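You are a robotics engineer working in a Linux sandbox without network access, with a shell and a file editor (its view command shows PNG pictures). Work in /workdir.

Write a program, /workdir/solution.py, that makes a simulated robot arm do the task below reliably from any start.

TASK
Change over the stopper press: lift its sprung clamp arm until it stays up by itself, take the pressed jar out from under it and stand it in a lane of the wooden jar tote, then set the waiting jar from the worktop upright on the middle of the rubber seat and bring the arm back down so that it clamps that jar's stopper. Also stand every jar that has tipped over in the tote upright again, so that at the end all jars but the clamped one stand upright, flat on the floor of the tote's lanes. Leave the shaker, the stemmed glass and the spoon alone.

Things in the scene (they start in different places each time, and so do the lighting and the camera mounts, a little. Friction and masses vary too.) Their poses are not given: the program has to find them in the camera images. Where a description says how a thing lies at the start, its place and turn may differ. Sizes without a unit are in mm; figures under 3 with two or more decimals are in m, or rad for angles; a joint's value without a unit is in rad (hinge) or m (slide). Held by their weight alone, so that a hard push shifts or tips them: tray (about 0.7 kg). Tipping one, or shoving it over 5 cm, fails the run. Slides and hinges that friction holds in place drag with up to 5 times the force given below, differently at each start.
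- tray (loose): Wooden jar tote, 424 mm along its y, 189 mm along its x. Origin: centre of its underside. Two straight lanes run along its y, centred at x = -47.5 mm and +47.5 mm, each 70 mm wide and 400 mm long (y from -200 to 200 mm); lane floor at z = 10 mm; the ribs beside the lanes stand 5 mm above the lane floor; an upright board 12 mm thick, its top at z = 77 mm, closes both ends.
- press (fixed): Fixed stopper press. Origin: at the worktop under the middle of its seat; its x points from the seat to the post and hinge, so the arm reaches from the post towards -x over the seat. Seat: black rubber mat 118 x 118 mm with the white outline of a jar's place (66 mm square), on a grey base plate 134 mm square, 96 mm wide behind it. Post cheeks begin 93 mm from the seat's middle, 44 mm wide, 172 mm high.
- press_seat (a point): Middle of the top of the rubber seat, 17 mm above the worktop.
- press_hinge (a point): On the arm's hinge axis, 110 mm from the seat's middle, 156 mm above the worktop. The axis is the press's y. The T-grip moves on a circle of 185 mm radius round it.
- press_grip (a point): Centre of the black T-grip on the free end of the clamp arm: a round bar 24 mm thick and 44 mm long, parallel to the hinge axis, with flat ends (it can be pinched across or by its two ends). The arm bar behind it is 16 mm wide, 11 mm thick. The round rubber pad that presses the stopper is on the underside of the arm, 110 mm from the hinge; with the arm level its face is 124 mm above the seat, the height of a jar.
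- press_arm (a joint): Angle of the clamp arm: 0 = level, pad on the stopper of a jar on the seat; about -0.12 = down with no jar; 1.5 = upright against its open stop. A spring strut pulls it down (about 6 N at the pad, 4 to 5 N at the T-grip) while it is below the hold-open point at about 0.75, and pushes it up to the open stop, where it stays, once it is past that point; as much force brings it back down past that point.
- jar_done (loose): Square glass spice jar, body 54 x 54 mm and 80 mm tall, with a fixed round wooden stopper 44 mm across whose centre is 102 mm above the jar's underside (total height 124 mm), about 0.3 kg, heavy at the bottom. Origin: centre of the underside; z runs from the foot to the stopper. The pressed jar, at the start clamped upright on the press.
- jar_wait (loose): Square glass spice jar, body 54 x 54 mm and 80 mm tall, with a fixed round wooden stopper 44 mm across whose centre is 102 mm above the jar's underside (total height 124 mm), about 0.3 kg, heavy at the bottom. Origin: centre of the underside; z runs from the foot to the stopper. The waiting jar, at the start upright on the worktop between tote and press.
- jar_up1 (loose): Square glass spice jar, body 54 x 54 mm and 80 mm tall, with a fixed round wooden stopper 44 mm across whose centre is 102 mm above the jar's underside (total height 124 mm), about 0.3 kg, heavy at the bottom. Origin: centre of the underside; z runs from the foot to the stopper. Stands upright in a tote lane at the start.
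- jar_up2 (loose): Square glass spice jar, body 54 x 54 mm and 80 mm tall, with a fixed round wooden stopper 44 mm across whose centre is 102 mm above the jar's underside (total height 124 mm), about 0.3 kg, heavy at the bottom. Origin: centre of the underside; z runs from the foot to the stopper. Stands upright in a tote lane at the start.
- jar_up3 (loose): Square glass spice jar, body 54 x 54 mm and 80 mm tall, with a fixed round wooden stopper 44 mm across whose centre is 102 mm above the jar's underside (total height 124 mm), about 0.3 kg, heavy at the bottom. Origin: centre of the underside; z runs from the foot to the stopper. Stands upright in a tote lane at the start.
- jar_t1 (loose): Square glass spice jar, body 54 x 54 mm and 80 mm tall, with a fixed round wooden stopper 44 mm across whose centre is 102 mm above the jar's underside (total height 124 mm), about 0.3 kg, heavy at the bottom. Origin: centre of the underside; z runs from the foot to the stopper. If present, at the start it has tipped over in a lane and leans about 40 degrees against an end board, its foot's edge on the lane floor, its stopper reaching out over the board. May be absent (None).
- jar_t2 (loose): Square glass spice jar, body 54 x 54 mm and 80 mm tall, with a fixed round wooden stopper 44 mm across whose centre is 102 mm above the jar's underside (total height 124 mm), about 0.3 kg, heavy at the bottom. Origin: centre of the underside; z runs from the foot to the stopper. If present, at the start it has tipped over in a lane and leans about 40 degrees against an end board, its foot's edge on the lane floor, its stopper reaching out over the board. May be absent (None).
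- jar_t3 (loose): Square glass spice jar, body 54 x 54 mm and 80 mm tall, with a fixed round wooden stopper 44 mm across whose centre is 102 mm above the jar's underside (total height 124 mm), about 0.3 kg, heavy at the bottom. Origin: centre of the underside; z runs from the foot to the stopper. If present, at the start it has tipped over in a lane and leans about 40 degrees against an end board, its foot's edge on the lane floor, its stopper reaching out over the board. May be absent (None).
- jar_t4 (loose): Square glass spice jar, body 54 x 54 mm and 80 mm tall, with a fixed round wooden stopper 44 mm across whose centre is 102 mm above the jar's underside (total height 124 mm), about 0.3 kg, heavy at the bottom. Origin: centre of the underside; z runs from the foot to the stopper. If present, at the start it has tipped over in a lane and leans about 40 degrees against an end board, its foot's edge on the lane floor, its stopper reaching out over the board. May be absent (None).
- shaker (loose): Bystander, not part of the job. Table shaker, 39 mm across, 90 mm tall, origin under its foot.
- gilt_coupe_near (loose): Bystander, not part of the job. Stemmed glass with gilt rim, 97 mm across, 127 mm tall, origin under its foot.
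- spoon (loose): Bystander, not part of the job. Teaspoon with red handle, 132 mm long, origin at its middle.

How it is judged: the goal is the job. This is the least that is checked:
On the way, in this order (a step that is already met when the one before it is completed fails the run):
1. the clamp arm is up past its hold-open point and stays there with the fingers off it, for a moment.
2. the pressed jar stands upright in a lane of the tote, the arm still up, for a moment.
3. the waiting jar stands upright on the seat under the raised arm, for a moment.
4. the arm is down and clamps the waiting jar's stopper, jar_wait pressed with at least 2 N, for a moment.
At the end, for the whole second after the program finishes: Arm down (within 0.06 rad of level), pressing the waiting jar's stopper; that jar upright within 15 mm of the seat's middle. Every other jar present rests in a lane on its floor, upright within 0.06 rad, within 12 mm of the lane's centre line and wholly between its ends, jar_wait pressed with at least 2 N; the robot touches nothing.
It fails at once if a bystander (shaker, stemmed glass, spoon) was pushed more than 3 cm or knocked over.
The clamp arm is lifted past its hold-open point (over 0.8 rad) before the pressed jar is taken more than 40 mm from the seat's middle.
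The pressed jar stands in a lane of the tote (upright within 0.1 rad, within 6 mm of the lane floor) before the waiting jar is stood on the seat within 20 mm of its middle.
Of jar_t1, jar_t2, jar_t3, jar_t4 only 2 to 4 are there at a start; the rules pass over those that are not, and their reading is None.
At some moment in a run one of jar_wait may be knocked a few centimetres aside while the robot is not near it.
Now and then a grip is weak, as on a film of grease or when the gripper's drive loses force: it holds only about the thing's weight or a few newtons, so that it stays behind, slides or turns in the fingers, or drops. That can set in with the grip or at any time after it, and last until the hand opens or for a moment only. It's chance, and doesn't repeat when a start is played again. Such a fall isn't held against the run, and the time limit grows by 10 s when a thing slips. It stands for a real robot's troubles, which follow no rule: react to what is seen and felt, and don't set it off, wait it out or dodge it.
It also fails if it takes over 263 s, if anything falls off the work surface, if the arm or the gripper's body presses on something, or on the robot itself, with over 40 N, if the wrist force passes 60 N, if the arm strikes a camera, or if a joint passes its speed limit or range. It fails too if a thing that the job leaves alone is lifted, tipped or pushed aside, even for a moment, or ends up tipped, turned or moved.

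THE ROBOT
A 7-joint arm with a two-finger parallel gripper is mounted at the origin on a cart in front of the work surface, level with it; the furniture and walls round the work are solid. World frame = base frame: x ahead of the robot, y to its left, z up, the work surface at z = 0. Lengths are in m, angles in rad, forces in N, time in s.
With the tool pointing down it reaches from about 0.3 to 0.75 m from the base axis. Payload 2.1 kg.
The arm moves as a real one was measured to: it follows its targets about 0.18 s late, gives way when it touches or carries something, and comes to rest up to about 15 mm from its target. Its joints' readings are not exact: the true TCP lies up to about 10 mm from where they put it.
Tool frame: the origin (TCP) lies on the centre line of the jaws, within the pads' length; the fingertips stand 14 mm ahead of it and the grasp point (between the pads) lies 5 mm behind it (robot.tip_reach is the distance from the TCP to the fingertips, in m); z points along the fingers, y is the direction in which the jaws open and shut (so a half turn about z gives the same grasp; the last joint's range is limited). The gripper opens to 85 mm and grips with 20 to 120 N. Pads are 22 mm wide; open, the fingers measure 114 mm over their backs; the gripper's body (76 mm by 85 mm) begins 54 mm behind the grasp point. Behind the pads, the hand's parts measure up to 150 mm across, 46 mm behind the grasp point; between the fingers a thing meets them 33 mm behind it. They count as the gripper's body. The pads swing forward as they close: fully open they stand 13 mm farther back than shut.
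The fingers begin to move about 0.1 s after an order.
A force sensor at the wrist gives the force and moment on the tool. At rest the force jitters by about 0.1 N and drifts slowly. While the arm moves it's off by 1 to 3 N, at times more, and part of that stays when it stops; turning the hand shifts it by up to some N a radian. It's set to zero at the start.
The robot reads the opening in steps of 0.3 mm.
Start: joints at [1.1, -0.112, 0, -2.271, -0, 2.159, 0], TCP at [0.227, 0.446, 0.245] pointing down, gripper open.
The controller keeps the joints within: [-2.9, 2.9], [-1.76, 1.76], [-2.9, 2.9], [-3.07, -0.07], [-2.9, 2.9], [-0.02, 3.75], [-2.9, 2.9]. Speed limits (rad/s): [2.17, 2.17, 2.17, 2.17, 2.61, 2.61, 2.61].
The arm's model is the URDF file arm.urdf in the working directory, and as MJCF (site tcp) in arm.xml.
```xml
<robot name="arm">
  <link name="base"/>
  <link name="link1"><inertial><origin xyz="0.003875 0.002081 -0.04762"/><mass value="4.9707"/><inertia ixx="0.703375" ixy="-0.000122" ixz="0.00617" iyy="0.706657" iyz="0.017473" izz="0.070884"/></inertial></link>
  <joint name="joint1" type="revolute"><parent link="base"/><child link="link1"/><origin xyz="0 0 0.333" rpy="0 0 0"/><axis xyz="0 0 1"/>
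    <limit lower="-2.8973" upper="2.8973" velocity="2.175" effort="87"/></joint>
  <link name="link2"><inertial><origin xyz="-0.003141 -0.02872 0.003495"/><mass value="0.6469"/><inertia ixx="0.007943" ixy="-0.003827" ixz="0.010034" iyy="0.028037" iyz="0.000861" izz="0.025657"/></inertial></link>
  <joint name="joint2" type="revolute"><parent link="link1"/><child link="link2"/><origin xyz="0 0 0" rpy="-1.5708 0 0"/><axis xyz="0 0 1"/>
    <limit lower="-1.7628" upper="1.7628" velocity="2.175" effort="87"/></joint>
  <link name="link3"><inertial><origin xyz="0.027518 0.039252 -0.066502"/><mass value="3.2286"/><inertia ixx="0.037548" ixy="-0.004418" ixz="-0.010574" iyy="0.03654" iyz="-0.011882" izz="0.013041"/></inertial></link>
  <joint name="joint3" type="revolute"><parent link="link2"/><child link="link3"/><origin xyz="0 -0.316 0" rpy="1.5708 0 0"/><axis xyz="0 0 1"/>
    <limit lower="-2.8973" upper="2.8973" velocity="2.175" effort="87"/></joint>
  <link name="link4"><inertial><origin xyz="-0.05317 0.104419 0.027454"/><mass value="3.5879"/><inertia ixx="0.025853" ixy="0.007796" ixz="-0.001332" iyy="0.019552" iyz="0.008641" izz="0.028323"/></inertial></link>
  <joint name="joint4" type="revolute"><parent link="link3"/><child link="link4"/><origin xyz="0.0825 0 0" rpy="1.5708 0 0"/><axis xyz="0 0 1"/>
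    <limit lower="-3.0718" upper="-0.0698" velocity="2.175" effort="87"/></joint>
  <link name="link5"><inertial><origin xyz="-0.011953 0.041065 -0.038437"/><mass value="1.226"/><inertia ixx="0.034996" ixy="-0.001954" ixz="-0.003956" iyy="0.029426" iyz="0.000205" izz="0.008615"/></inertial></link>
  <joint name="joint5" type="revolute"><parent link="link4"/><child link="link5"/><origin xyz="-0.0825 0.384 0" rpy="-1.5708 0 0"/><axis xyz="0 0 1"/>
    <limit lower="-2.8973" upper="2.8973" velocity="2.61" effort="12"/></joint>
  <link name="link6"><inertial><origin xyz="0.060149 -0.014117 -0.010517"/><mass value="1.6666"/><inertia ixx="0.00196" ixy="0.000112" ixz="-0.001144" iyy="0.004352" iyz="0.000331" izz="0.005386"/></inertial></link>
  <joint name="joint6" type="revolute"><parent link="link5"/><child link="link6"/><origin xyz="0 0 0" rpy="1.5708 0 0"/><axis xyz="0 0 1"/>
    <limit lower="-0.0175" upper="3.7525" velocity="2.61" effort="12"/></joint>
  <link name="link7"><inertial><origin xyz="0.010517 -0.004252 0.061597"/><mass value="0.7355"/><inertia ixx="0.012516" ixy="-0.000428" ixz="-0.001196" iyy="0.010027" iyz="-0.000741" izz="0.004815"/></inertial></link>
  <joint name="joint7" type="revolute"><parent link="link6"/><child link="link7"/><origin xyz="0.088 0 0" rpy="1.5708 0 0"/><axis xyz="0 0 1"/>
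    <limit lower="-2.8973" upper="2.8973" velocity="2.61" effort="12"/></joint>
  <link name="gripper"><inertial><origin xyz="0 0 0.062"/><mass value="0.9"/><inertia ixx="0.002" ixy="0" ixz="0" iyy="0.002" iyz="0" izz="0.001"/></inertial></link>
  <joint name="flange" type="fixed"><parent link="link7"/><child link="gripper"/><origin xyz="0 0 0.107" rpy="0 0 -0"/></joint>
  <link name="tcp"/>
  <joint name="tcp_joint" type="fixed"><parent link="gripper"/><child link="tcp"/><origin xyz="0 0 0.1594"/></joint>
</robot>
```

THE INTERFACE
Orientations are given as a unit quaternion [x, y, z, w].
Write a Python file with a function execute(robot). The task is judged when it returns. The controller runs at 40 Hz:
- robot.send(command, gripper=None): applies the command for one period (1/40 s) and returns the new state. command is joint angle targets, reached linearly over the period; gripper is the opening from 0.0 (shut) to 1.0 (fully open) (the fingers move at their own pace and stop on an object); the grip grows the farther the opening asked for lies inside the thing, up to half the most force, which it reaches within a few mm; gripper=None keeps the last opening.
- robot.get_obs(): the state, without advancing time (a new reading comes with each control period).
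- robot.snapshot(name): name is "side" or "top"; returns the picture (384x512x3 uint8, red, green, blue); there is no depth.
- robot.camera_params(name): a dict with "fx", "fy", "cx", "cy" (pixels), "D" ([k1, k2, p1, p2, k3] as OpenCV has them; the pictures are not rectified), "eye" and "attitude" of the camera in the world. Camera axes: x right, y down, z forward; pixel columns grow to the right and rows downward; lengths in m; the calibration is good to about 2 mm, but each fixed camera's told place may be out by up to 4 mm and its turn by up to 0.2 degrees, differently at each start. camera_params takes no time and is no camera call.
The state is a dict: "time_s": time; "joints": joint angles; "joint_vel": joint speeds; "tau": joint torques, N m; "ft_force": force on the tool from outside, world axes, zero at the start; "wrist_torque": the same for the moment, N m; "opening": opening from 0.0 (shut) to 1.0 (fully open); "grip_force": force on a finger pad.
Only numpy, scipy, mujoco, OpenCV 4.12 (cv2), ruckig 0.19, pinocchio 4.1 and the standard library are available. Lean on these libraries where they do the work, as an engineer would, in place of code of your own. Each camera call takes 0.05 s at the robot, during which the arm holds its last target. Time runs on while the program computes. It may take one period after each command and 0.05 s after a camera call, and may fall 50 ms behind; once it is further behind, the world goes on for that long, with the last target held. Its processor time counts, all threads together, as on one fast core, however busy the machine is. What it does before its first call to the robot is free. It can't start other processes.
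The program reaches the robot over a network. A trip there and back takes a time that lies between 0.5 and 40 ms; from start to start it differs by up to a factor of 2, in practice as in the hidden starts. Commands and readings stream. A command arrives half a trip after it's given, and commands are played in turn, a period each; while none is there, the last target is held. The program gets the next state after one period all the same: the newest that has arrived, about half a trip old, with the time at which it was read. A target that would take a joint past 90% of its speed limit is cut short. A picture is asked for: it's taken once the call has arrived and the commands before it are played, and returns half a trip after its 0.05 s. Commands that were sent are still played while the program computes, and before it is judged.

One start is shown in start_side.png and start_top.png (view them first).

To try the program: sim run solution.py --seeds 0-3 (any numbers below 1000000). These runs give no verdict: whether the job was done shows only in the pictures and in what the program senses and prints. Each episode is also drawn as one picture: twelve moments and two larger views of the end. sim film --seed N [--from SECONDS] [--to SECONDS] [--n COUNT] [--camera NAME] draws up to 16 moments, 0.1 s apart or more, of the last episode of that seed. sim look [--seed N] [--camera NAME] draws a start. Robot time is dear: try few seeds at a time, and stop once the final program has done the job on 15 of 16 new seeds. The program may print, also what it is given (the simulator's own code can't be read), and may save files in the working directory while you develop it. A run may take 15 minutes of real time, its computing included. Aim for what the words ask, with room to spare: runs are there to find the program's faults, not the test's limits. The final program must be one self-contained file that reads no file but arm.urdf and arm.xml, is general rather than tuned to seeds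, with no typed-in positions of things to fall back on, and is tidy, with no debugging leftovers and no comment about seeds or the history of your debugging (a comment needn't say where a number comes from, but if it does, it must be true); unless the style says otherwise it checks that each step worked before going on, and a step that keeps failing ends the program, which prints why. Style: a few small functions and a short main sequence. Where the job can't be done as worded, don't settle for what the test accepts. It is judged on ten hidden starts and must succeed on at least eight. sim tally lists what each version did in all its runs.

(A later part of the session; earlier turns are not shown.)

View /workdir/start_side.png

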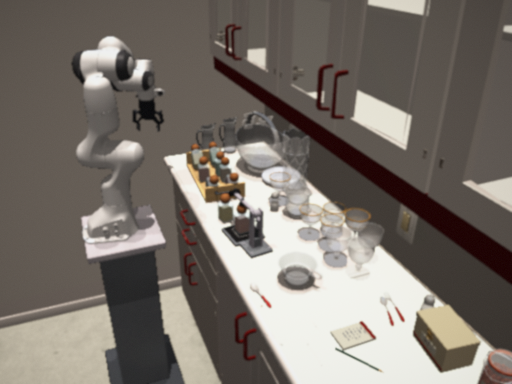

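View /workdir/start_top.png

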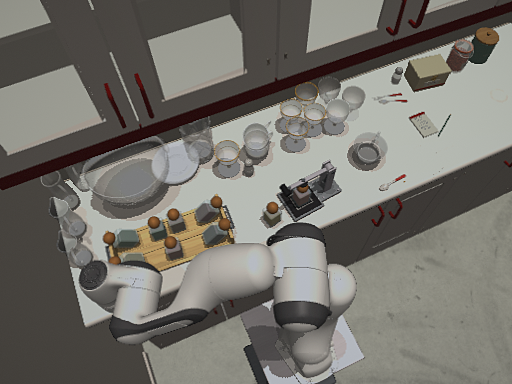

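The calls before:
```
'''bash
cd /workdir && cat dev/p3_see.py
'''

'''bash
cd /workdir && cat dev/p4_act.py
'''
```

```text
# ---------------------------------------------------------------- the things and how to find them

WORK_AREA = (0.30, 0.68), (-0.45, 0.58)   # x and y range of the worktop that is searched
BALL_RADIUS, BALL_HEIGHT, JAR_HALF = 0.022, 0.102, 0.027
LANES, LANE_HALF, LANE_END, LANE_FLOOR, BOARD_TOP = (-0.0475, 0.0475), 0.035, 0.2, 0.010, 0.077
SEAT_TOP, HINGE, GRIP_RADIUS = 0.017, np.array([0.110, 0.0, 0.156]), 0.185
EMPTY_STOP, OPEN_STOP = -0.12, 1.5
GLASS, FILL = (0.0255, 0.001, 0.075), (0.0215, 0.004, 0.063)   # half width, bottom and top of a jar as they show
SURE = 0.73   # likeness above which a stopper is beyond doubt
CUBE_FACES = np.r_[np.eye(3), -np.eye(3)]
CUBE_EDGES = np.array([(a, b) for a, b in itertools.combinations(box((-1, 1), (-1, 1), (-1, 1)), 2) if a @ b == 1])
CUBE_SPOTS = np.array([face + np.roll(box([0], (-0.7, 0, 0.7), (-0.7, 0, 0.7)), i, 1) for i, face in enumerate(CUBE_FACES)])


@dataclass
class Frame:
    """Place and turn of a thing that stands flat on the worktop."""
    x: float
    y: float
    yaw: float

    def world(self, local):
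        return np.asarray(local) @ turn(z=self.yaw).T + [self.x, self.y, 0]

    def local(self, world):
        return (np.asarray(world) - [self.x, self.y, 0]) @ turn(z=self.yaw)


@dataclass
class Jar:
    ball: np.ndarray
    rot: np.ndarray

    @property
    def foot(self):
        return self.ball - BALL_HEIGHT * self.rot[:, 2]

    @property
    def middle(self):
        return self.foot + 0.04 * self.rot[:, 2]

    @property
    def tilt(self):
        return np.arccos(min(self.rot[2, 2], 1.0))

    @property
    def yaw(self):
        """Heading of a side face once the jar hangs upright."""
        face = turn(*swivel(self.rot[:, 2], UP)) @ self.rot[:, 0]
        return np.arctan2(face[1], face[0])


class View:
    """One picture. Ratios of colours are used because shadows hardly change them."""

    def __init__(self, camera, picture):
        self.camera, self.colour = camera, np.log(picture + 6)
        self.brightness = self.colour.mean(2)
        self.redness = self.colour[..., 0] - self.colour[..., 1]
        self.warmth = self.colour[..., 0] - self.colour[..., 2]

    def across(self, image, edges, count, gap=0.8):
        """Steps in image, left minus right, at points along edges (..., 2, 3); those points; edge lengths."""
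        ends = self.camera.project(edges)
        along = ends[..., 1:, :] - ends[..., :1, :]
        length = np.linalg.norm(along, axis=-1)
        points = ends[..., :1, :] + along * ((np.arange(count) + 0.5) / count)[:, None]
        left = gap * along[..., ::-1] * [1, -1] / (length[..., None] + 1e-9)
        return sample(image, points + left) - sample(image, points - left), points, length

    def plan(self, image, height, cell=0.004):
        """The work area at a height, seen from straight above; and the place of each cell."""
        grid = np.stack(np.meshgrid(*[np.arange(*span, cell) for span in WORK_AREA], [height], indexing="ij"), -1)[:, :, 0]
        return sample(image, self.camera.project(grid)), grid


def sample(image, pixels):
    flat = pixels.reshape(-1, 2).astype(np.float32)
    padded = np.resize(flat, (len(flat) // 512 + 1, 512, 2))
    values = cv2.remap(image, padded, None, cv2.INTER_LINEAR, borderMode=cv2.BORDER_REPLICATE)
    return values.reshape(-1, *image.shape[2:])[:len(flat)].reshape(pixels.shape[:-1] + image.shape[2:])


def climb(score, guess, step, rounds, reach=2):
    """Maximise score over ever finer grids; returns the best parameters and their score."""
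    grid = np.array(list(itertools.product(range(-reach, reach + 1), repeat=len(guess))))
    for k in range(rounds):
        trials = guess + grid * np.array(step) / 2 ** k
        scores = score(trials)
        guess = trials[scores.argmax()]
    return guess, scores.max()


def fit_outline(view, image, edges, guess, step, scale, gap=0.8):
    """Pose (x, y, yaw) at which image is higher to the left of the model's edges than to their right."""
    def score(poses):
        rots = Rotation.from_rotvec(poses[:, 2:] * UP).as_matrix()
        placed = np.einsum("nij,sej->nsei", rots, edges) + (poses * [1, 1, 0])[:, None, None]
        steps, _, length = view.across(image, placed, 16, gap)
        return (np.tanh(steps / scale) * length).mean((1, 2)) / length.mean((1, 2))
    return climb(score, np.array(guess), step, 4)


def chain(*corners):
    """Edges through corners given in mm."""
    return np.array(list(zip(corners, corners[1:]))) / 1000


def find_tote(view):
    warmth, grid = view.plan(view.warmth, LANE_FLOOR)
    wood = (warmth > np.percentile(warmth, 30) + 0.24).astype(np.uint8)
    wood = cv2.morphologyEx(wood, cv2.MORPH_OPEN, np.ones((3, 3)))
    slab = np.ones((47, 106), np.float32)
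    row, column = np.unravel_index(cv2.filter2D(wood.astype(np.float32), -1, slab, borderType=cv2.BORDER_CONSTANT).argmax(), wood.shape)
    guess = [*grid[row, column, :2], 0.0]
    sides = [chain((-94.5, 212, 3), (-94.5, 0, 3), (-94.5, -212, 3)), chain((94.5, -200, 15), (94.5, 0, 15), (94.5, 200, 15)),
             chain((-94.5, -212, 77), (94.5, -212, 77)), chain((94.5, 212, 77), (-94.5, 212, 77))]
    for step, gap in (((0.012, 0.012, 0.1), 5), ((0.006, 0.006, 0.03), 2.5), ((0.003, 0.003, 0.015), 1.2), ((0.0015, 0.0015, 0.008), 0.7)):
        guess, quality = fit_outline(view, view.warmth, np.concatenate(sides), guess, step, 0.5, gap)
    if quality < 0.25:
        raise Failure("the tote is not to be seen")
    return Frame(*guess)


def find_press(view):
    brightness, grid = view.plan(view.brightness, SEAT_TOP)
    row, column = np.unravel_index(cv2.blur(brightness, (29, 29)).argmin(), brightness.shape)
    mat = chain((59, -20, 17), (59, -59, 17)), chain((59, -59, 12), (0, -59, 12), (-59, -59, 12), (-59, -20, 12), (-59, 20, 12))
    line = chain((-35, 33, 17), (-35, -35, 17), (33, -35, 17)), chain((33, -31, 17), (-31, -31, 17), (-31, 33, 17))
    plate = chain((67, -67, 0), (-67, -67, 0), (-67, 67, 0)), chain((140, -48, 0), (75, -48, 0))
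    edges = np.concatenate([*mat, *line, *plate])
    x, y = grid[row, column, :2]
    fits = [fit_outline(view, view.brightness, edges, (x + dx, y + dy, yaw - np.pi / 2), (0.003, 0.003, 0.04), 0.6)
            for dx in (-0.012, 0, 0.012) for dy in (-0.012, 0, 0.012) for yaw in (-0.3, -0.1, 0.1, 0.3)]
    pose, quality = max(fits, key=lambda fit: fit[1])
    if quality < 0.35:
        raise Failure("the press is not to be seen")
    return Frame(*pose)


def ball_rim(view, pixels, radius):
    """How much redder it is inside than outside, all round circles about pixels."""
    around = pixels[..., None, :]
    return sample(view.redness, around + disc(radius - 0.9, 32)) - sample(view.redness, around + disc(radius + 0.9, 32))


def ball_size(view, point):
    return BALL_RADIUS * view.camera.focal[0] / ((point - view.camera.eye) @ view.camera.rot[:, 2])


def find_balls(view):
    """Pixels that may show a stopper, each with how like one it is in rim and colour (up to 1)."""
    def roundness(pixels, radius):
        rim = ball_rim(view, pixels, radius)
        return (0.75 * np.tanh(rim / 0.035) + 0.25 * np.tanh(rim / 0.25)).mean(-1)   # faint against wood, strong elsewhere

    redness, grid = view.plan(view.redness, BALL_HEIGHT, 0.003)
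    red = cv2.blur(redness, (5, 5)) > np.percentile(redness, 30) + 0.12
    scores = np.zeros_like(redness)
    scores[red] = roundness(view.camera.project(grid[red]), 0.97 * ball_size(view, grid.mean((0, 1))))
    candidates = []
    for point in grid[(scores > 0.35) & (scores == cv2.dilate(scores, np.ones((11, 11))))]:
        radius = ball_size(view, point)
        pixel, score = climb(lambda pixels: roundness(pixels, radius), view.camera.project(point), (0.5, 0.5), 3)
        candidates.append((score, np.median(sample(view.redness, pixel + disc(3))), pixel))
    shade = np.median([inside for _, inside, _ in sorted(candidates, key=lambda c: -c[0])[:5]])
    rated = [(pixel, score - 6 * max(abs(inside - shade) - 0.025, 0)) for score, inside, pixel in candidates]
    return [(pixel, likeness) for pixel, likeness in rated if likeness > 0.25]


def bare_ground(view, tote, press):
    """1 where the picture shows the tote's wood, the lit worktop or the rubber mat, 0 elsewhere."""
    def typical(image, points):
        return np.median(sample(image, view.camera.project(points)), axis=0)

    def looks_like(colour, tolerance):
        return np.clip(2 - np.abs(view.colour - colour).max(2) / tolerance, 0, 1)

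    def within(frame, x, y, z):
        outline = view.camera.project(frame.world(box((-x, x), (-y, y), (0, z))))
        return cv2.fillConvexPoly(np.zeros_like(view.warmth), cv2.convexHull(outline.astype(np.int32)), 1)

    wood = typical(view.warmth, tote.world(box(np.linspace(-0.08, 0.08, 9), np.linspace(-0.18, 0.18, 19), [LANE_FLOOR])))
    mat = typical(view.colour, press.world(box(np.linspace(-0.05, 0.05, 11), [-0.048], [SEAT_TOP])))
    colours = view.plan(view.colour, 0.0)[0].reshape(-1, 3)
    worktop = np.median(colours[colours.sum(1) > np.percentile(colours.sum(1), 60)], axis=0)
    plain = worktop[0] - worktop[2]
    wooden = np.clip(((view.warmth - plain) / (wood - plain) - 0.6) / 0.25, 0, 1)
    return np.maximum.reduce([looks_like(worktop, 0.06), wooden * within(tote, 0.1, 0.215, BOARD_TOP),
                              looks_like(mat, 0.09) * within(press, 0.06, 0.06, SEAT_TOP)]).astype(np.float32)


def jar_match(view, ground, pixel, shapes, balls, rots):
    """How well jars with these stopper places and orientations explain the picture round the stopper at pixel."""
    radius = ball_size(view, balls[0])
    towards = np.einsum("nij,ni->nj", rots, view.camera.eye - balls)
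    facing = (towards[:, None] * CUBE_EDGES.mean(1) > 0.03).any(-1)

    def place(points, half, bottom, top):
        local = points * [half, half, (top - bottom) / 2] + ((top + bottom) / 2 - BALL_HEIGHT) * UP
        return local @ rots.transpose(0, 2, 1)[:, None] + balls[:, None, None]

    def uncovered(pixels):
        return np.linalg.norm(pixels - pixel, axis=-1) > radius + 1

    score = 0
    for shape in shapes:
        steps, points, length = view.across(view.colour, place(CUBE_EDGES, *shape), 6)
        steps -= 0.6 * steps.mean(-1, keepdims=True)   # shadow edges count less than colour edges
        steps *= uncovered(points)[..., None] / np.sqrt((steps ** 2).sum(-1, keepdims=True) + 0.2 ** 2)
        score += (np.linalg.norm(steps.mean(2), axis=-1) * length[..., 0] * facing).sum(1)
    points = view.camera.project(place(CUBE_SPOTS, *GLASS))
    bare = (sample(ground, points) * uncovered(points)).mean(-1)
    return score - 25 * (bare * np.maximum(towards @ CUBE_FACES.T, 0)).sum(1)


def ball_shows(view, balls):
    """From 0 to 1: how much of a stopper the view shows at each of these places."""
    pixels, radius = view.camera.project(balls)[:, None], ball_size(view, balls[0])
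    inside, outside = (sample(view.redness, pixels + disc(radius + gap)) for gap in (-2, 2))
    red = np.clip((inside - np.median(view.redness[::8, ::8]) - 0.2) / 0.1, 0, 1)
    return (red * np.clip((inside - outside) / 0.12, 0, 1)).mean(-1)


def fit_jar(view, side, ground, pixel, floor, least_lean):
    """Pose of the jar whose stopper is at pixel: standing, or fallen by least_lean or more (None: it stands).

    Also returns how well that pose matches the pictures.
    """
    in_tote = floor == LANE_FLOOR

    def pose(params):
        rots = (Rotation.from_rotvec(params * [1, 1, 0]) * Rotation.from_rotvec(params * UP)).as_matrix()
        height = BALL_HEIGHT * np.maximum(rots[:, 2, 2], 0) + JAR_HALF * np.abs(rots[:, 2, :2]).sum(1)
        return view.camera.lift(pixel, floor + height), rots

    def score(params):
        return jar_match(view, ground, pixel, [GLASS] if in_tote else [GLASS, FILL], *pose(params))

    def best(trials, wobble):
        guess = trials[(score(trials) + 15 * ball_shows(side, pose(trials)[0])).argmax()]
        params, quality = climb(score, guess, (wobble, wobble, 0.06), 4, 1)
        balls, rots = pose(params[None])
        return Jar(balls[0], rots[0]), quality + 25 * ball_shows(side, balls)[0]

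    # Only a rib of the tote can hold a standing jar at a slight tilt.
    stands, stands_quality = best(box([0], [0], np.arange(0, np.pi / 2, 0.08)), 0.05 if in_tote else 0.0)
    if least_lean is None:
        return stands, stands_quality
    lies, lies_quality = best(np.array([[-tilt * np.sin(way), tilt * np.cos(way), way] for tilt in np.arange(np.pi / 2, least_lean, -0.125)
                                        for way in np.arange(0, 2 * np.pi, 0.1)]), 0.05)
    return (lies, lies_quality) if lies_quality > stands_quality + 9 else (stands, stands_quality)


def grip_point(angle):
    """Centre of the T-grip in the press's frame."""
    return HINGE + GRIP_RADIUS * np.array([-np.cos(angle), 0.0, np.sin(angle)])


def raised_angle(view, start, press):
    """Angle at which the black T-grip shows where it did not at the start; 0 if the clamp arm is down."""
    angles = np.arange(0.3, OPEN_STOP + 0.11, 0.02)
    spots = box((-0.005, 0.005), (-0.016, -0.008, 0.008, 0.016), [0])
    pixels = view.camera.project(press.world([grip_point(angle) + spots for angle in angles]))
    now, before = sample(view.brightness, pixels), sample(start.brightness, pixels)
    black = np.percentile(sample(start.brightness, view.camera.project(press.world(grip_point(0) + spots))), 75)
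    shows = (np.clip(2 - (now - black) / 0.3, 0, 1) * np.clip((before - now) / 0.3, 0, 1)).mean(1)
    if shows.max() < 0.5:
        return 0.0
    return min(angles[shows > 0.8 * shows.max()].mean(), OPEN_STOP)


def clamped_ball(view, press):
    """Place of the stopper that peeps out from under the pad; None if there is none."""
    expected = press.world(UP * (SEAT_TOP + BALL_HEIGHT))
    radius, pixel = ball_size(view, expected), view.camera.project(expected)
    near = view.camera.project(expected - [0.01, 0, 0]) - pixel
    lower = disc(1, 32) @ near / np.linalg.norm(near) > 0.2
    pixel, rim = climb(lambda p: np.tanh(ball_rim(view, p, radius)[:, lower] / 0.15).mean(-1), pixel, (1, 1), 3, 5)
    shade = sample(view.redness, pixel + disc(radius - 1.5, 32)[lower]) - np.median(view.redness)
    return view.camera.lift(pixel, expected[2]) if rim > 0.5 and np.median(shade) > 0.1 else None


class Scene:
    """What the top camera shows while the arm is parked."""

    def __init__(self, cameras):
        self.cameras = cameras
        self.start = View(cameras["top"], cameras["top"].picture())
        self.press = find_press(self.start)
        self.waiting = self.count = None
        self.stood = []   # stopper places of jars that were seen or put upright

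    def look(self):
        view, self.side = (View(self.cameras[name], self.cameras[name].picture()) for name in ("top", "side"))
        self.tote = find_tote(view)
        self.angle = raised_angle(view, self.start, self.press)
        balls, clamped = find_balls(view), []
        if self.angle == 0:
            balls = [ball for ball in balls if self.off_seat(view.camera.lift(ball[0], SEAT_TOP + BALL_HEIGHT)) > 0.025]
            ball = clamped_ball(view, self.press)
            clamped = [] if ball is None else [Jar(ball, turn(z=self.press.yaw))]
        found = self.find_jars(view, [ball for ball in balls if self.count or ball[1] > SURE])
        self.count = self.count or len(found) + 1
        self.jars = found[:self.count - len(clamped)] + clamped
        if self.angle == 0 and not clamped and len(self.jars) == self.count:
            self.angle = EMPTY_STOP
        self.stood = [jar.ball for jar in self.jars if jar.tilt < 0.15]
        self.follow_waiting()

    def follow_waiting(self):
        """The waiting jar is at first the one on the bare worktop, then the one nearest to where it last was."""
        outside = [jar for jar in self.jars if not self.in_tote(jar.foot)]
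        if self.waiting is None:
            loose = [jar for jar in outside if self.off_seat(jar.ball) > 0.04]
            if len(loose) != 1:
                raise Failure(f"{len(loose)} jars seem to be waiting on the worktop")
            self.waiting = loose[0]
        elif outside:
            self.waiting = min(outside, key=lambda jar: np.linalg.norm((jar.foot - self.waiting.foot)[:2]))

    def find_jars(self, view, balls):
        """The jars under these stoppers, the surest first. A doubtful stopper needs a believable body."""
        ground, rated = bare_ground(view, self.tote, self.press), []
        for pixel, likeness in balls:
            place = view.camera.lift(pixel, BALL_HEIGHT)
            floor = self.floor(place)
            if any(np.linalg.norm(view.camera.project(ball) - pixel) < 3 for ball in self.stood):
                least_lean = None   # had it fallen since, its stopper would be elsewhere
            else:                   # a small lean needs a step under the foot
                least_lean = 0.25 if any(self.floor(place + [*step, 0]) > floor for step in disc(0.06)) else 0.55
            jar, quality = fit_jar(view, self.side, ground, pixel, floor, least_lean)
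            hollow = sample(ground, view.camera.project(jar.foot + (0.013 * CUBE_SPOTS + 0.025 * UP) @ jar.rot.T)).mean()
            rated.append((likeness + (1 if likeness > SURE else min(quality / 60, 1) - 0.6 * hollow), self.squared(jar)))
        jars = []
        for belief, jar in sorted(rated, key=lambda item: -item[0]):
            if belief > 1.1 and all(np.linalg.norm(jar.middle - other.middle) > 0.04 for other in jars):
                jars.append(jar)
        return jars

    def squared(self, jar):
        """A jar that leans on an end board lies square to it."""
        x, y, _ = jar.rot[:, 2] @ turn(z=self.tote.yaw)
        at_board = self.in_tote(jar.foot) and abs(self.tote.local(jar.ball)[1]) > 0.185
        if at_board and 0.55 < jar.tilt < 0.95 and abs(x) < 0.08:
            return Jar(jar.ball, turn(z=self.tote.yaw) @ turn(x=-np.sign(y) * jar.tilt))
        return jar

    def off_seat(self, point):
        return np.linalg.norm(self.press.local(point)[:2])

    def in_tote(self, point):
        return np.all(np.abs(self.tote.local(point)[:2]) < (0.1, LANE_END + 0.012))

    def floor(self, point):
        on_seat = np.abs(self.press.local(point)[:2]).max() < 0.067
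        return SEAT_TOP if on_seat else LANE_FLOOR if self.in_tote(point) else 0.0

    def stands_in_lane(self, jar):
        """Upright, and so near a lane's middle that it cannot be resting on a rib."""
        x, y, _ = self.tote.local(jar.foot)
        sideways = abs((jar.rot[:, 2] @ turn(z=self.tote.yaw))[0])
        askew = max(abs(wrap(jar.yaw - self.tote.yaw, np.pi / 2)) - 0.08, 0)
        room = LANE_HALF - JAR_HALF * (1 + askew) - abs(abs(x) - LANES[1])
        return jar.tilt < 0.1 and sideways < 0.06 and room > 0.0005 and abs(y) < LANE_END - JAR_HALF + 0.004

    def stands_on_seat(self, jar):
        return jar.tilt < 0.1 and self.off_seat(jar.ball) < (0.007 if self.angle > 0 else 0.012)
```

```text
# ---------------------------------------------------------------- planning

CORRIDOR = 0.38, 0.50   # x range for carrying: off the worktop's edge and short of the glassware
SWING_REST = 0.12       # tilt that friction leaves to a jar swinging in a light pinch
HOVER = 0.18            # TCP height at which the empty hand clears every jar
# Hand and wrist as balls in the tool frame: x, y, z, radius.
HAND = np.array([(x * a, y * b, z, r) for a in (1, -1) for b in (1, -1) for x, y, z, r in
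                 [(5, 38, 2, 6), (0, 39, -15, 11), (0, 50, -36, 13), (10, 25, -55, 10), (0, 54, -65, 11), (0, 55, -90, 10)]]
                + [(0, 0, -112, 40), (0, 0, -145, 40), (0, 0, -190, 46), (45, 45, -185, 28), (0, 0, -250, 48), (0, 0, -310, 48)]) / 1000


class Boxes:
    """Obstacles, each given as centre, orientation and half sizes."""

    def __init__(self, boxes):
        self.centre, self.rot, self.half = (np.array(column, float) for column in zip(*boxes))
        self.top = self.centre[:, 2] + (np.abs(self.rot[:, 2]) * self.half).sum(1)

    def distance(self, points):
        """Signed distance from points (..., 1 or one per box, 3) to each box."""
        beyond = np.abs(np.einsum("...bi,bij->...bj", points - self.centre, self.rot)) - self.half
        return np.linalg.norm(np.maximum(beyond, 0), axis=-1) + np.minimum(beyond.max(-1), 0)


def things(scene, but):
    """Boxes for the tote, the press and all jars but one."""
    def part(frame, centre, half):
        return frame.world(np.array(centre) / 1000), turn(z=frame.yaw), np.array(half) / 1000

    boxes = [part(scene.tote, (0, 0, 7.5), (94.5, 212, 7.5)), part(scene.press, (0, 0, 8.5), (67, 67, 8.5)),
             part(scene.press, (118, 0, 86), (25, 22, 86)),
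             (scene.press.world((HINGE + grip_point(scene.angle)) / 2), turn(z=scene.press.yaw) @ turn(y=scene.angle), (0.105, 0.022, 0.016))]
    for end in (-1, 1):
        boxes += [part(scene.tote, (0, 206 * end, 38.5), (94.5, 6, 38.5)), part(scene.tote, (0, 222 * end, 55), (50, 10, 6))]
    for jar in scene.jars:
        if jar is not but:
            boxes += [(jar.middle, jar.rot, (JAR_HALF, JAR_HALF, 0.04)), (jar.ball, jar.rot, (0.02, 0.02, BALL_RADIUS))]
    return boxes


def surroundings():
    """Boxes that bound the hand's working space."""
    spans = [((0.3, 1.0), (-1, 0.7), (-0.1, 0.0)),      # worktop
             ((0.59, 1.0), (-1, 1), (0.47, 1.2)),       # wall cupboards
             ((0.555, 1.0), (-1, 1), (0.58, 1.2)),      # their handles
             ((0.59, 1.0), (-1, 0.1), (0.0, 0.135)),   # glassware along the back
             ((0.5, 1.0), (0.555, 0.7), (0.0, 0.2))]    # and along the left end
    return [(np.mean(span, axis=1), np.eye(3), np.ptp(span, axis=1) / 2) for span in spans]


def free_place(scene, jar):
    """Where in the tote to stand a jar: clear of the others, near it, and leaving room at the press's end."""
    boxes = Boxes(things(scene, jar)[4:])
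    places = box(LANES, np.arange(-0.16, 0.161, 0.002), [LANE_FLOOR])
    gap = boxes.distance(scene.tote.world(places + 0.04 * UP)[:, None]).min(1) - JAR_HALF
    wish = scene.tote.local(jar.foot)
    if jar.tilt > 0.3 and scene.in_tote(jar.foot) and wish[1] < 0:
        wish[1] = -0.06
    cost = np.linalg.norm((places - wish) * [3 if scene.in_tote(jar.foot) else 0.5, 1, 0], axis=1) + 25 * np.maximum(0.021 - gap, 0)
    if gap[cost.argmin()] < 0.004:
        raise Failure("there is no room left in the tote")
    return scene.tote.world(places[cost.argmin()])


def lowest_route(scene, jar, start, end):
    """Waypoints for the foot of a hanging jar, as low as what it passes allows, so that a drop does little harm."""
    boxes = Boxes(things(scene, jar))
    routes = [[start, end]] + [[start, np.array([x, y, 0]), end]
                               for x in np.linspace(*CORRIDOR, 6) for y in np.linspace(start[1], end[1], 5)]

    def rate(route):
        points = np.concatenate([np.linspace(a, b, 25) for a, b in zip(route, route[1:])]) * [1, 1, 0]
        from_ends = np.minimum(*(np.linalg.norm((points - p)[:, :2], axis=1) for p in (start, end)))
        near = boxes.distance(points[:, None] + boxes.centre * UP) < 0.03 + np.minimum(0.4 * from_ends, 0.024)[:, None]
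        height = max(start[2], end[2], *boxes.top[near.any(0)]) + 0.019
        steps = np.linalg.norm(np.diff(points, axis=0), axis=1)
        astray = (points[1:, 0] > CORRIDOR[1] + 0.01) & ~np.array([scene.in_tote(p) for p in points[1:]])
        near_edge = max(0.42 - points[:, 0].min(), 0)
        return 6 * height + steps.sum() + 5 * steps[astray].sum() + 3 * near_edge + 0.03 * len(route), height

    (_, height), route = min(((rate(route), route) for route in routes), key=lambda rated: rated[0])
    return [np.array([*point[:2], height]) for point in route]


def righting_pose(jar, foot, tilt):
    """Stopper place of a fallen jar that has come up to tilt on its way to standing at foot."""
    way = jar.rot[:, 2] * [1, 1, 0] / np.sin(jar.tilt)
    heel = foot + tilt / jar.tilt * (jar.foot - JAR_HALF * np.sin(jar.tilt) * UP - foot)
    return heel + BALL_HEIGHT * (np.sin(tilt) * way + np.cos(tilt) * UP) + JAR_HALF * np.sin(tilt) * UP


def choose_grasp(scene, jar, route, end, yaw):
    """Hand orientations for gripping, after the jar has swung, with it upright, and for setting it down at yaw.

    The hand turns a leaning jar upright. Where that needs too much room, the jar first swings by its weight
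    about the line between the pads; the last value is the tilt then left for the hand to take out.
    """
    boxes = Boxes(things(scene, jar) + surroundings())
    tipping = swivel(UP, jar.rot[:, 2])
    squaring = turn(z=wrap(yaw - jar.yaw, np.pi / 2))
    headings, rolls, turns = np.arange(-np.pi, np.pi, np.pi / 12), [0.0], [jar.tilt]
    fallen, across = jar.tilt > 0.15, np.arctan2(tipping[1], tipping[0])
    if fallen:
        headings = [across + flip + skew for flip in (0, np.pi) for skew in (0, -0.15, 0.15)]
        rolls, turns = (0.0, -0.2, 0.2, -0.4, 0.4), [SWING_REST] + [jar.tilt] * int(jar.tilt < 0.95)
    hang = BALL_HEIGHT * UP
    options = []
    for heading, roll, lean, rest in itertools.product(headings, rolls, (0.0, 0.1, 0.2, 0.3, 0.45), turns):
        grip = turn(y=-lean) @ hand_down(heading) @ turn(y=roll)
        share = rest / max(jar.tilt, 1e-9)
        swung = turn(*swivel(grip[:, 1], turn(*(tipping * (share - 1))) @ grip[:, 1])) @ grip
        upright = turn(*(-tipping * share)) @ swung
        placed = squaring @ upright
        poses = [(jar.ball, grip), (jar.ball - 0.04 * grip[:, 2], grip), (above(jar.ball, grip), grip),
                 (route[0] + hang, upright), (route[-1] + hang, placed), (end + hang, placed), (end * [1, 1, 0] + HOVER * UP, placed)]
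        points = np.concatenate([pos + HAND[:, :3] @ rot.T for pos, rot in poses])
        gaps = (boxes.distance(points[:, None]) - np.tile(HAND[:, 3], len(poses))[:, None]).min(0)
        cost = ((np.maximum(0.012 - gaps, 0) / 0.01) ** 2).sum() + lean + abs(roll) + 0.04 * abs(wrap(heading, 2 * np.pi))
        if fallen:
            cost += 3 * abs(wrap(heading - across, np.pi)) + (rest < jar.tilt) + 2 * max(0.88 + placed[2, 2], 0) / 0.2
        options.append((cost, poses, (grip, swung, upright, placed, rest)))
    for _, poses, grasp in sorted(options, key=lambda option: option[0]):
        try:
            q = reach(*poses[0])
            for pos, rot in poses[1:]:
                q = inverse(pos, rot, q)
        except Failure:
            continue
        return grasp
    raise Failure("a jar lies out of reach")


def above(pos, rot):
    """Where the approach to pos along the fingers begins."""
    return pos - rot[:, 2] * max(0.055, (HOVER - pos[2]) / -rot[2, 2])


# ---------------------------------------------------------------- doing

OPEN, FIRM, LIGHT = 0.066, 0.030, 0.0428   # openings asked for; stopper and T-grip are both 44 mm
JAR_WEIGHT = 3.4
BITE = 0.003 * UP   # how far the TCP goes below the middle of what it grips


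class Mishap(Exception):
    """This try went wrong; look again and retry."""


def pinch(arm, pos):
    """Go down onto pos, slowly if that leads in among other things, and close the fingers. Returns the force before."""
    if not arm.move(pos, speed=0.07 if pos[2] > 0.085 else 0.035, stop=arm.guard(5.0)):
        raise Mishap("the fingers met something on the way down")
    arm.settle()
    unloaded = arm.wait(0.1)
    arm.trimming = False
    arm.set_width(FIRM, 0.6)
    if not 0.037 < arm.width < 0.047:
        raise Mishap(f"the fingers closed to {arm.width * 1000:.0f} mm")
    return unloaded


def emptied(arm):
    return arm.width < 0.036


def let_go(arm):
    """Open the fingers and lift them clear."""
    arm.trimming = False
    arm.load = np.zeros(3)
    arm.set_width(OPEN, 0.5)
    arm.trimming = True
    pos = arm.goal[0]
    arm.move(pos + max(0.055, HOVER - pos[2]) * UP, speed=0.15)


def swing_clamp(arm, scene, angle):
    """Take the T-grip by its ends and lead the clamp arm round to angle."""
    press, start = scene.press, scene.angle
    rot = hand_down(press.yaw + np.pi / 2)

    def hold(at):
        return press.world(grip_point(at)) - BITE

    def aside(at):
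        return above(hold(at), rot) - turn(z=press.yaw)[:, 0] * 0.08 * np.sin(at)

    arm.unpark(aside(start), rot)
    if start > 0:
        arm.move(above(hold(start), rot))
    try:
        pinch(arm, hold(start))
        jammed = arm.guard(25.0)
        if not arm.follow(lambda s: (hold(start + s * (angle - start)), rot), 1.0 + 1.8 * abs(angle - start),
                          stop=lambda: emptied(arm) or jammed()):
            raise Mishap("the T-grip slipped out" if emptied(arm) else "the clamp arm jams")
        arm.wait(0.3)
    finally:
        let_go(arm)
        if arm.goal[0][2] > HOVER + 0.06:
            arm.move(arm.goal[0] - turn(z=press.yaw)[:, 0] * 0.08)


def has_moved(scene, jar):
    """Does the side camera show the stopper elsewhere than at the last look?"""
    before = scene.side
    now = View(before.camera, before.camera.picture())
    radius = ball_size(before, jar.ball)
    pixels = before.camera.project(jar.ball) + np.concatenate([disc(radius * share) for share in (0.5, 0.8, 1.1)])
    changed = np.abs(sample(now.redness, pixels) - sample(before.redness, pixels))
    return (changed > 0.11).mean() > 0.15


def right_jar(arm, jar, foot, swung, upright, rest):
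    """Bring the held jar upright over foot."""
    def raise_by(tilt_from, tilt_to, rot):
        facing = arm.goal[1]
        spin = Rotation.from_matrix(rot @ facing.T).as_rotvec()
        arm.follow(lambda s: (righting_pose(jar, foot, tilt_from + s * (tilt_to - tilt_from)) - BITE, turn(*(s * spin)) @ facing),
                   0.6 + 1.6 * (tilt_from - tilt_to), stop=lambda: emptied(arm))

    if rest < jar.tilt:
        arm.set_width(LIGHT, 0.2)
        raise_by(jar.tilt, rest, swung)
        arm.wait(0.3)
        arm.set_width(FIRM, 0.3)
    raise_by(rest, 0.0, upright)
    if rest > SWING_REST and not emptied(arm):   # lets it hang plumb should it have turned in the fingers
        arm.set_width(LIGHT, 0.7)
        arm.set_width(FIRM, 0.3)


def carry(arm, pos, rot):
    bumped = arm.guard(9.0)
    if not arm.move(pos, rot, 0.15, stop=lambda: emptied(arm) or bumped()):
        raise Mishap("the jar slipped out" if emptied(arm) else "the jar bumped into something")


def set_down(arm, pos):
    """Lower the jar to pos until the ground takes its weight."""
    hanging = arm.wait(0.35)[2]

    def landed():
        return arm.obs["ft_force"][2] - hanging > 2.6 or emptied(arm)

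    arm.move(pos + 0.011 * UP, speed=0.09, stop=landed)
    if arm.wait(0.1)[2] - hanging < 1.5:
        arm.settle()
        if arm.move(pos - 0.015 * UP, speed=0.014, stop=landed):
            raise Mishap("the jar did not touch down")
    if emptied(arm):
        raise Mishap("the jar slipped out")


def move_jar(arm, scene, jar, end, yaw, recheck=False):
    """Stand a jar, whichever way it lies now, with its foot at end and its sides square to yaw."""
    start = jar.foot + 0.04 * (1 - np.cos(jar.tilt)) * jar.rot[:, 2]
    start[2] = scene.floor(start)
    route = lowest_route(scene, jar, start, end)
    if jar.tilt < 0.06:   # too slight to be true
        jar.rot = turn(z=jar.yaw)
    grip, swung, upright, placed, rest = choose_grasp(scene, jar, route, end, yaw)
    hang = BALL_HEIGHT * UP - BITE
    arm.unpark(above(jar.ball, grip), grip)
    if recheck and has_moved(scene, jar):
        raise Mishap("the jar has moved")
    try:
        unloaded = pinch(arm, jar.ball - BITE)
        arm.trimming, arm.load = True, JAR_WEIGHT * UP
        if jar.tilt > 1e-3:
            right_jar(arm, jar, start + 0.018 * UP, swung, upright, rest)
        if np.linalg.norm(route[0] + hang - arm.goal[0]) > 0.008:
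            carry(arm, route[0] + hang, upright)
        arm.wait(0.2)
        if jar.tilt < 0.15 and (unloaded - arm.wait(0.1))[2] < JAR_WEIGHT / 3:
            raise Mishap("the jar stayed behind")
        for point in route[1:]:
            carry(arm, point + hang, placed if point is route[-1] else upright)
        set_down(arm, end + hang)
        scene.stood.append(end + BALL_HEIGHT * UP)
    finally:
        if jar is scene.waiting:
            scene.waiting = Jar(arm.pose[0], np.eye(3))
        let_go(arm)


# ---------------------------------------------------------------- the job

TRIES = 5
LAST_START = 245.0   # s; a step begun later would not end in time


def next_step(arm, scene, tries):
    """Name and action of the next thing to do; None once everything is as it should be."""
    down, up = scene.angle <= 0, scene.angle > 1.3
    stray = [jar for jar in scene.jars if jar is not scene.waiting and not scene.stands_in_lane(jar)]
    in_tote = sorted((jar for jar in stray if scene.in_tote(jar.foot)), key=lambda jar: (-jar.tilt // 0.5, jar.foot[1]))
    seen = any(jar is scene.waiting for jar in scene.jars)
    seated = seen and scene.stands_on_seat(scene.waiting)

    def to_tote(jar):
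        return lambda: move_jar(arm, scene, jar, free_place(scene, jar), scene.tote.yaw)

    if in_tote:
        x, y, _ = scene.tote.local(in_tote[0].foot)
        return f"stand up the {'far' if x > 0 else 'near'} {'left' if y > 0 else 'right'} jar in the tote", to_tote(in_tote[0])
    if not up and (stray or not seated):
        return "lift the clamp arm", lambda: swing_clamp(arm, scene, OPEN_STOP - 0.03)
    if len(scene.jars) < scene.count or not seen:
        raise Failure("a jar is no longer to be seen")
    if stray:
        return "take the pressed jar to the tote", to_tote(stray[0])
    if not seated:
        name = "set the waiting jar on the seat"
        return name, lambda: move_jar(arm, scene, scene.waiting, scene.press.world(SEAT_TOP * UP), scene.press.yaw, tries[name] == 1)
    if not down:
        return "bring the clamp arm down", lambda: swing_clamp(arm, scene, 0.0)
    return None


def execute(robot):
    arm, tries = Arm(robot), Counter()
    cameras = {name: Camera(robot, name) for name in ("side", "top")}
    try:
        arm.swing(PARK)
        arm.wait(0.1)
        calibrate(arm, cameras)
        arm.set_width(OPEN)
        arm.park()
        scene = Scene(cameras)
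        scene.look()
        while step := next_step(arm, scene, tries):
            name, action = step
            tries[name] += 1
            if tries[name] > TRIES or arm.obs["time_s"] > LAST_START:
                raise Failure(f"could not {name}: " + ("it keeps failing" if tries[name] > TRIES else "out of time"))
            print(f"{arm.obs['time_s']:5.1f} s: {name}")
            try:
                action()
            except Mishap as mishap:
                print(f"         {mishap}")
            arm.park()
            scene.look()
        print(f"{arm.obs['time_s']:5.1f} s: done, {scene.count - 1} jars stand in the tote and the waiting jar is clamped")
    except Failure as failure:
        print(f"stopped: {failure}")
```

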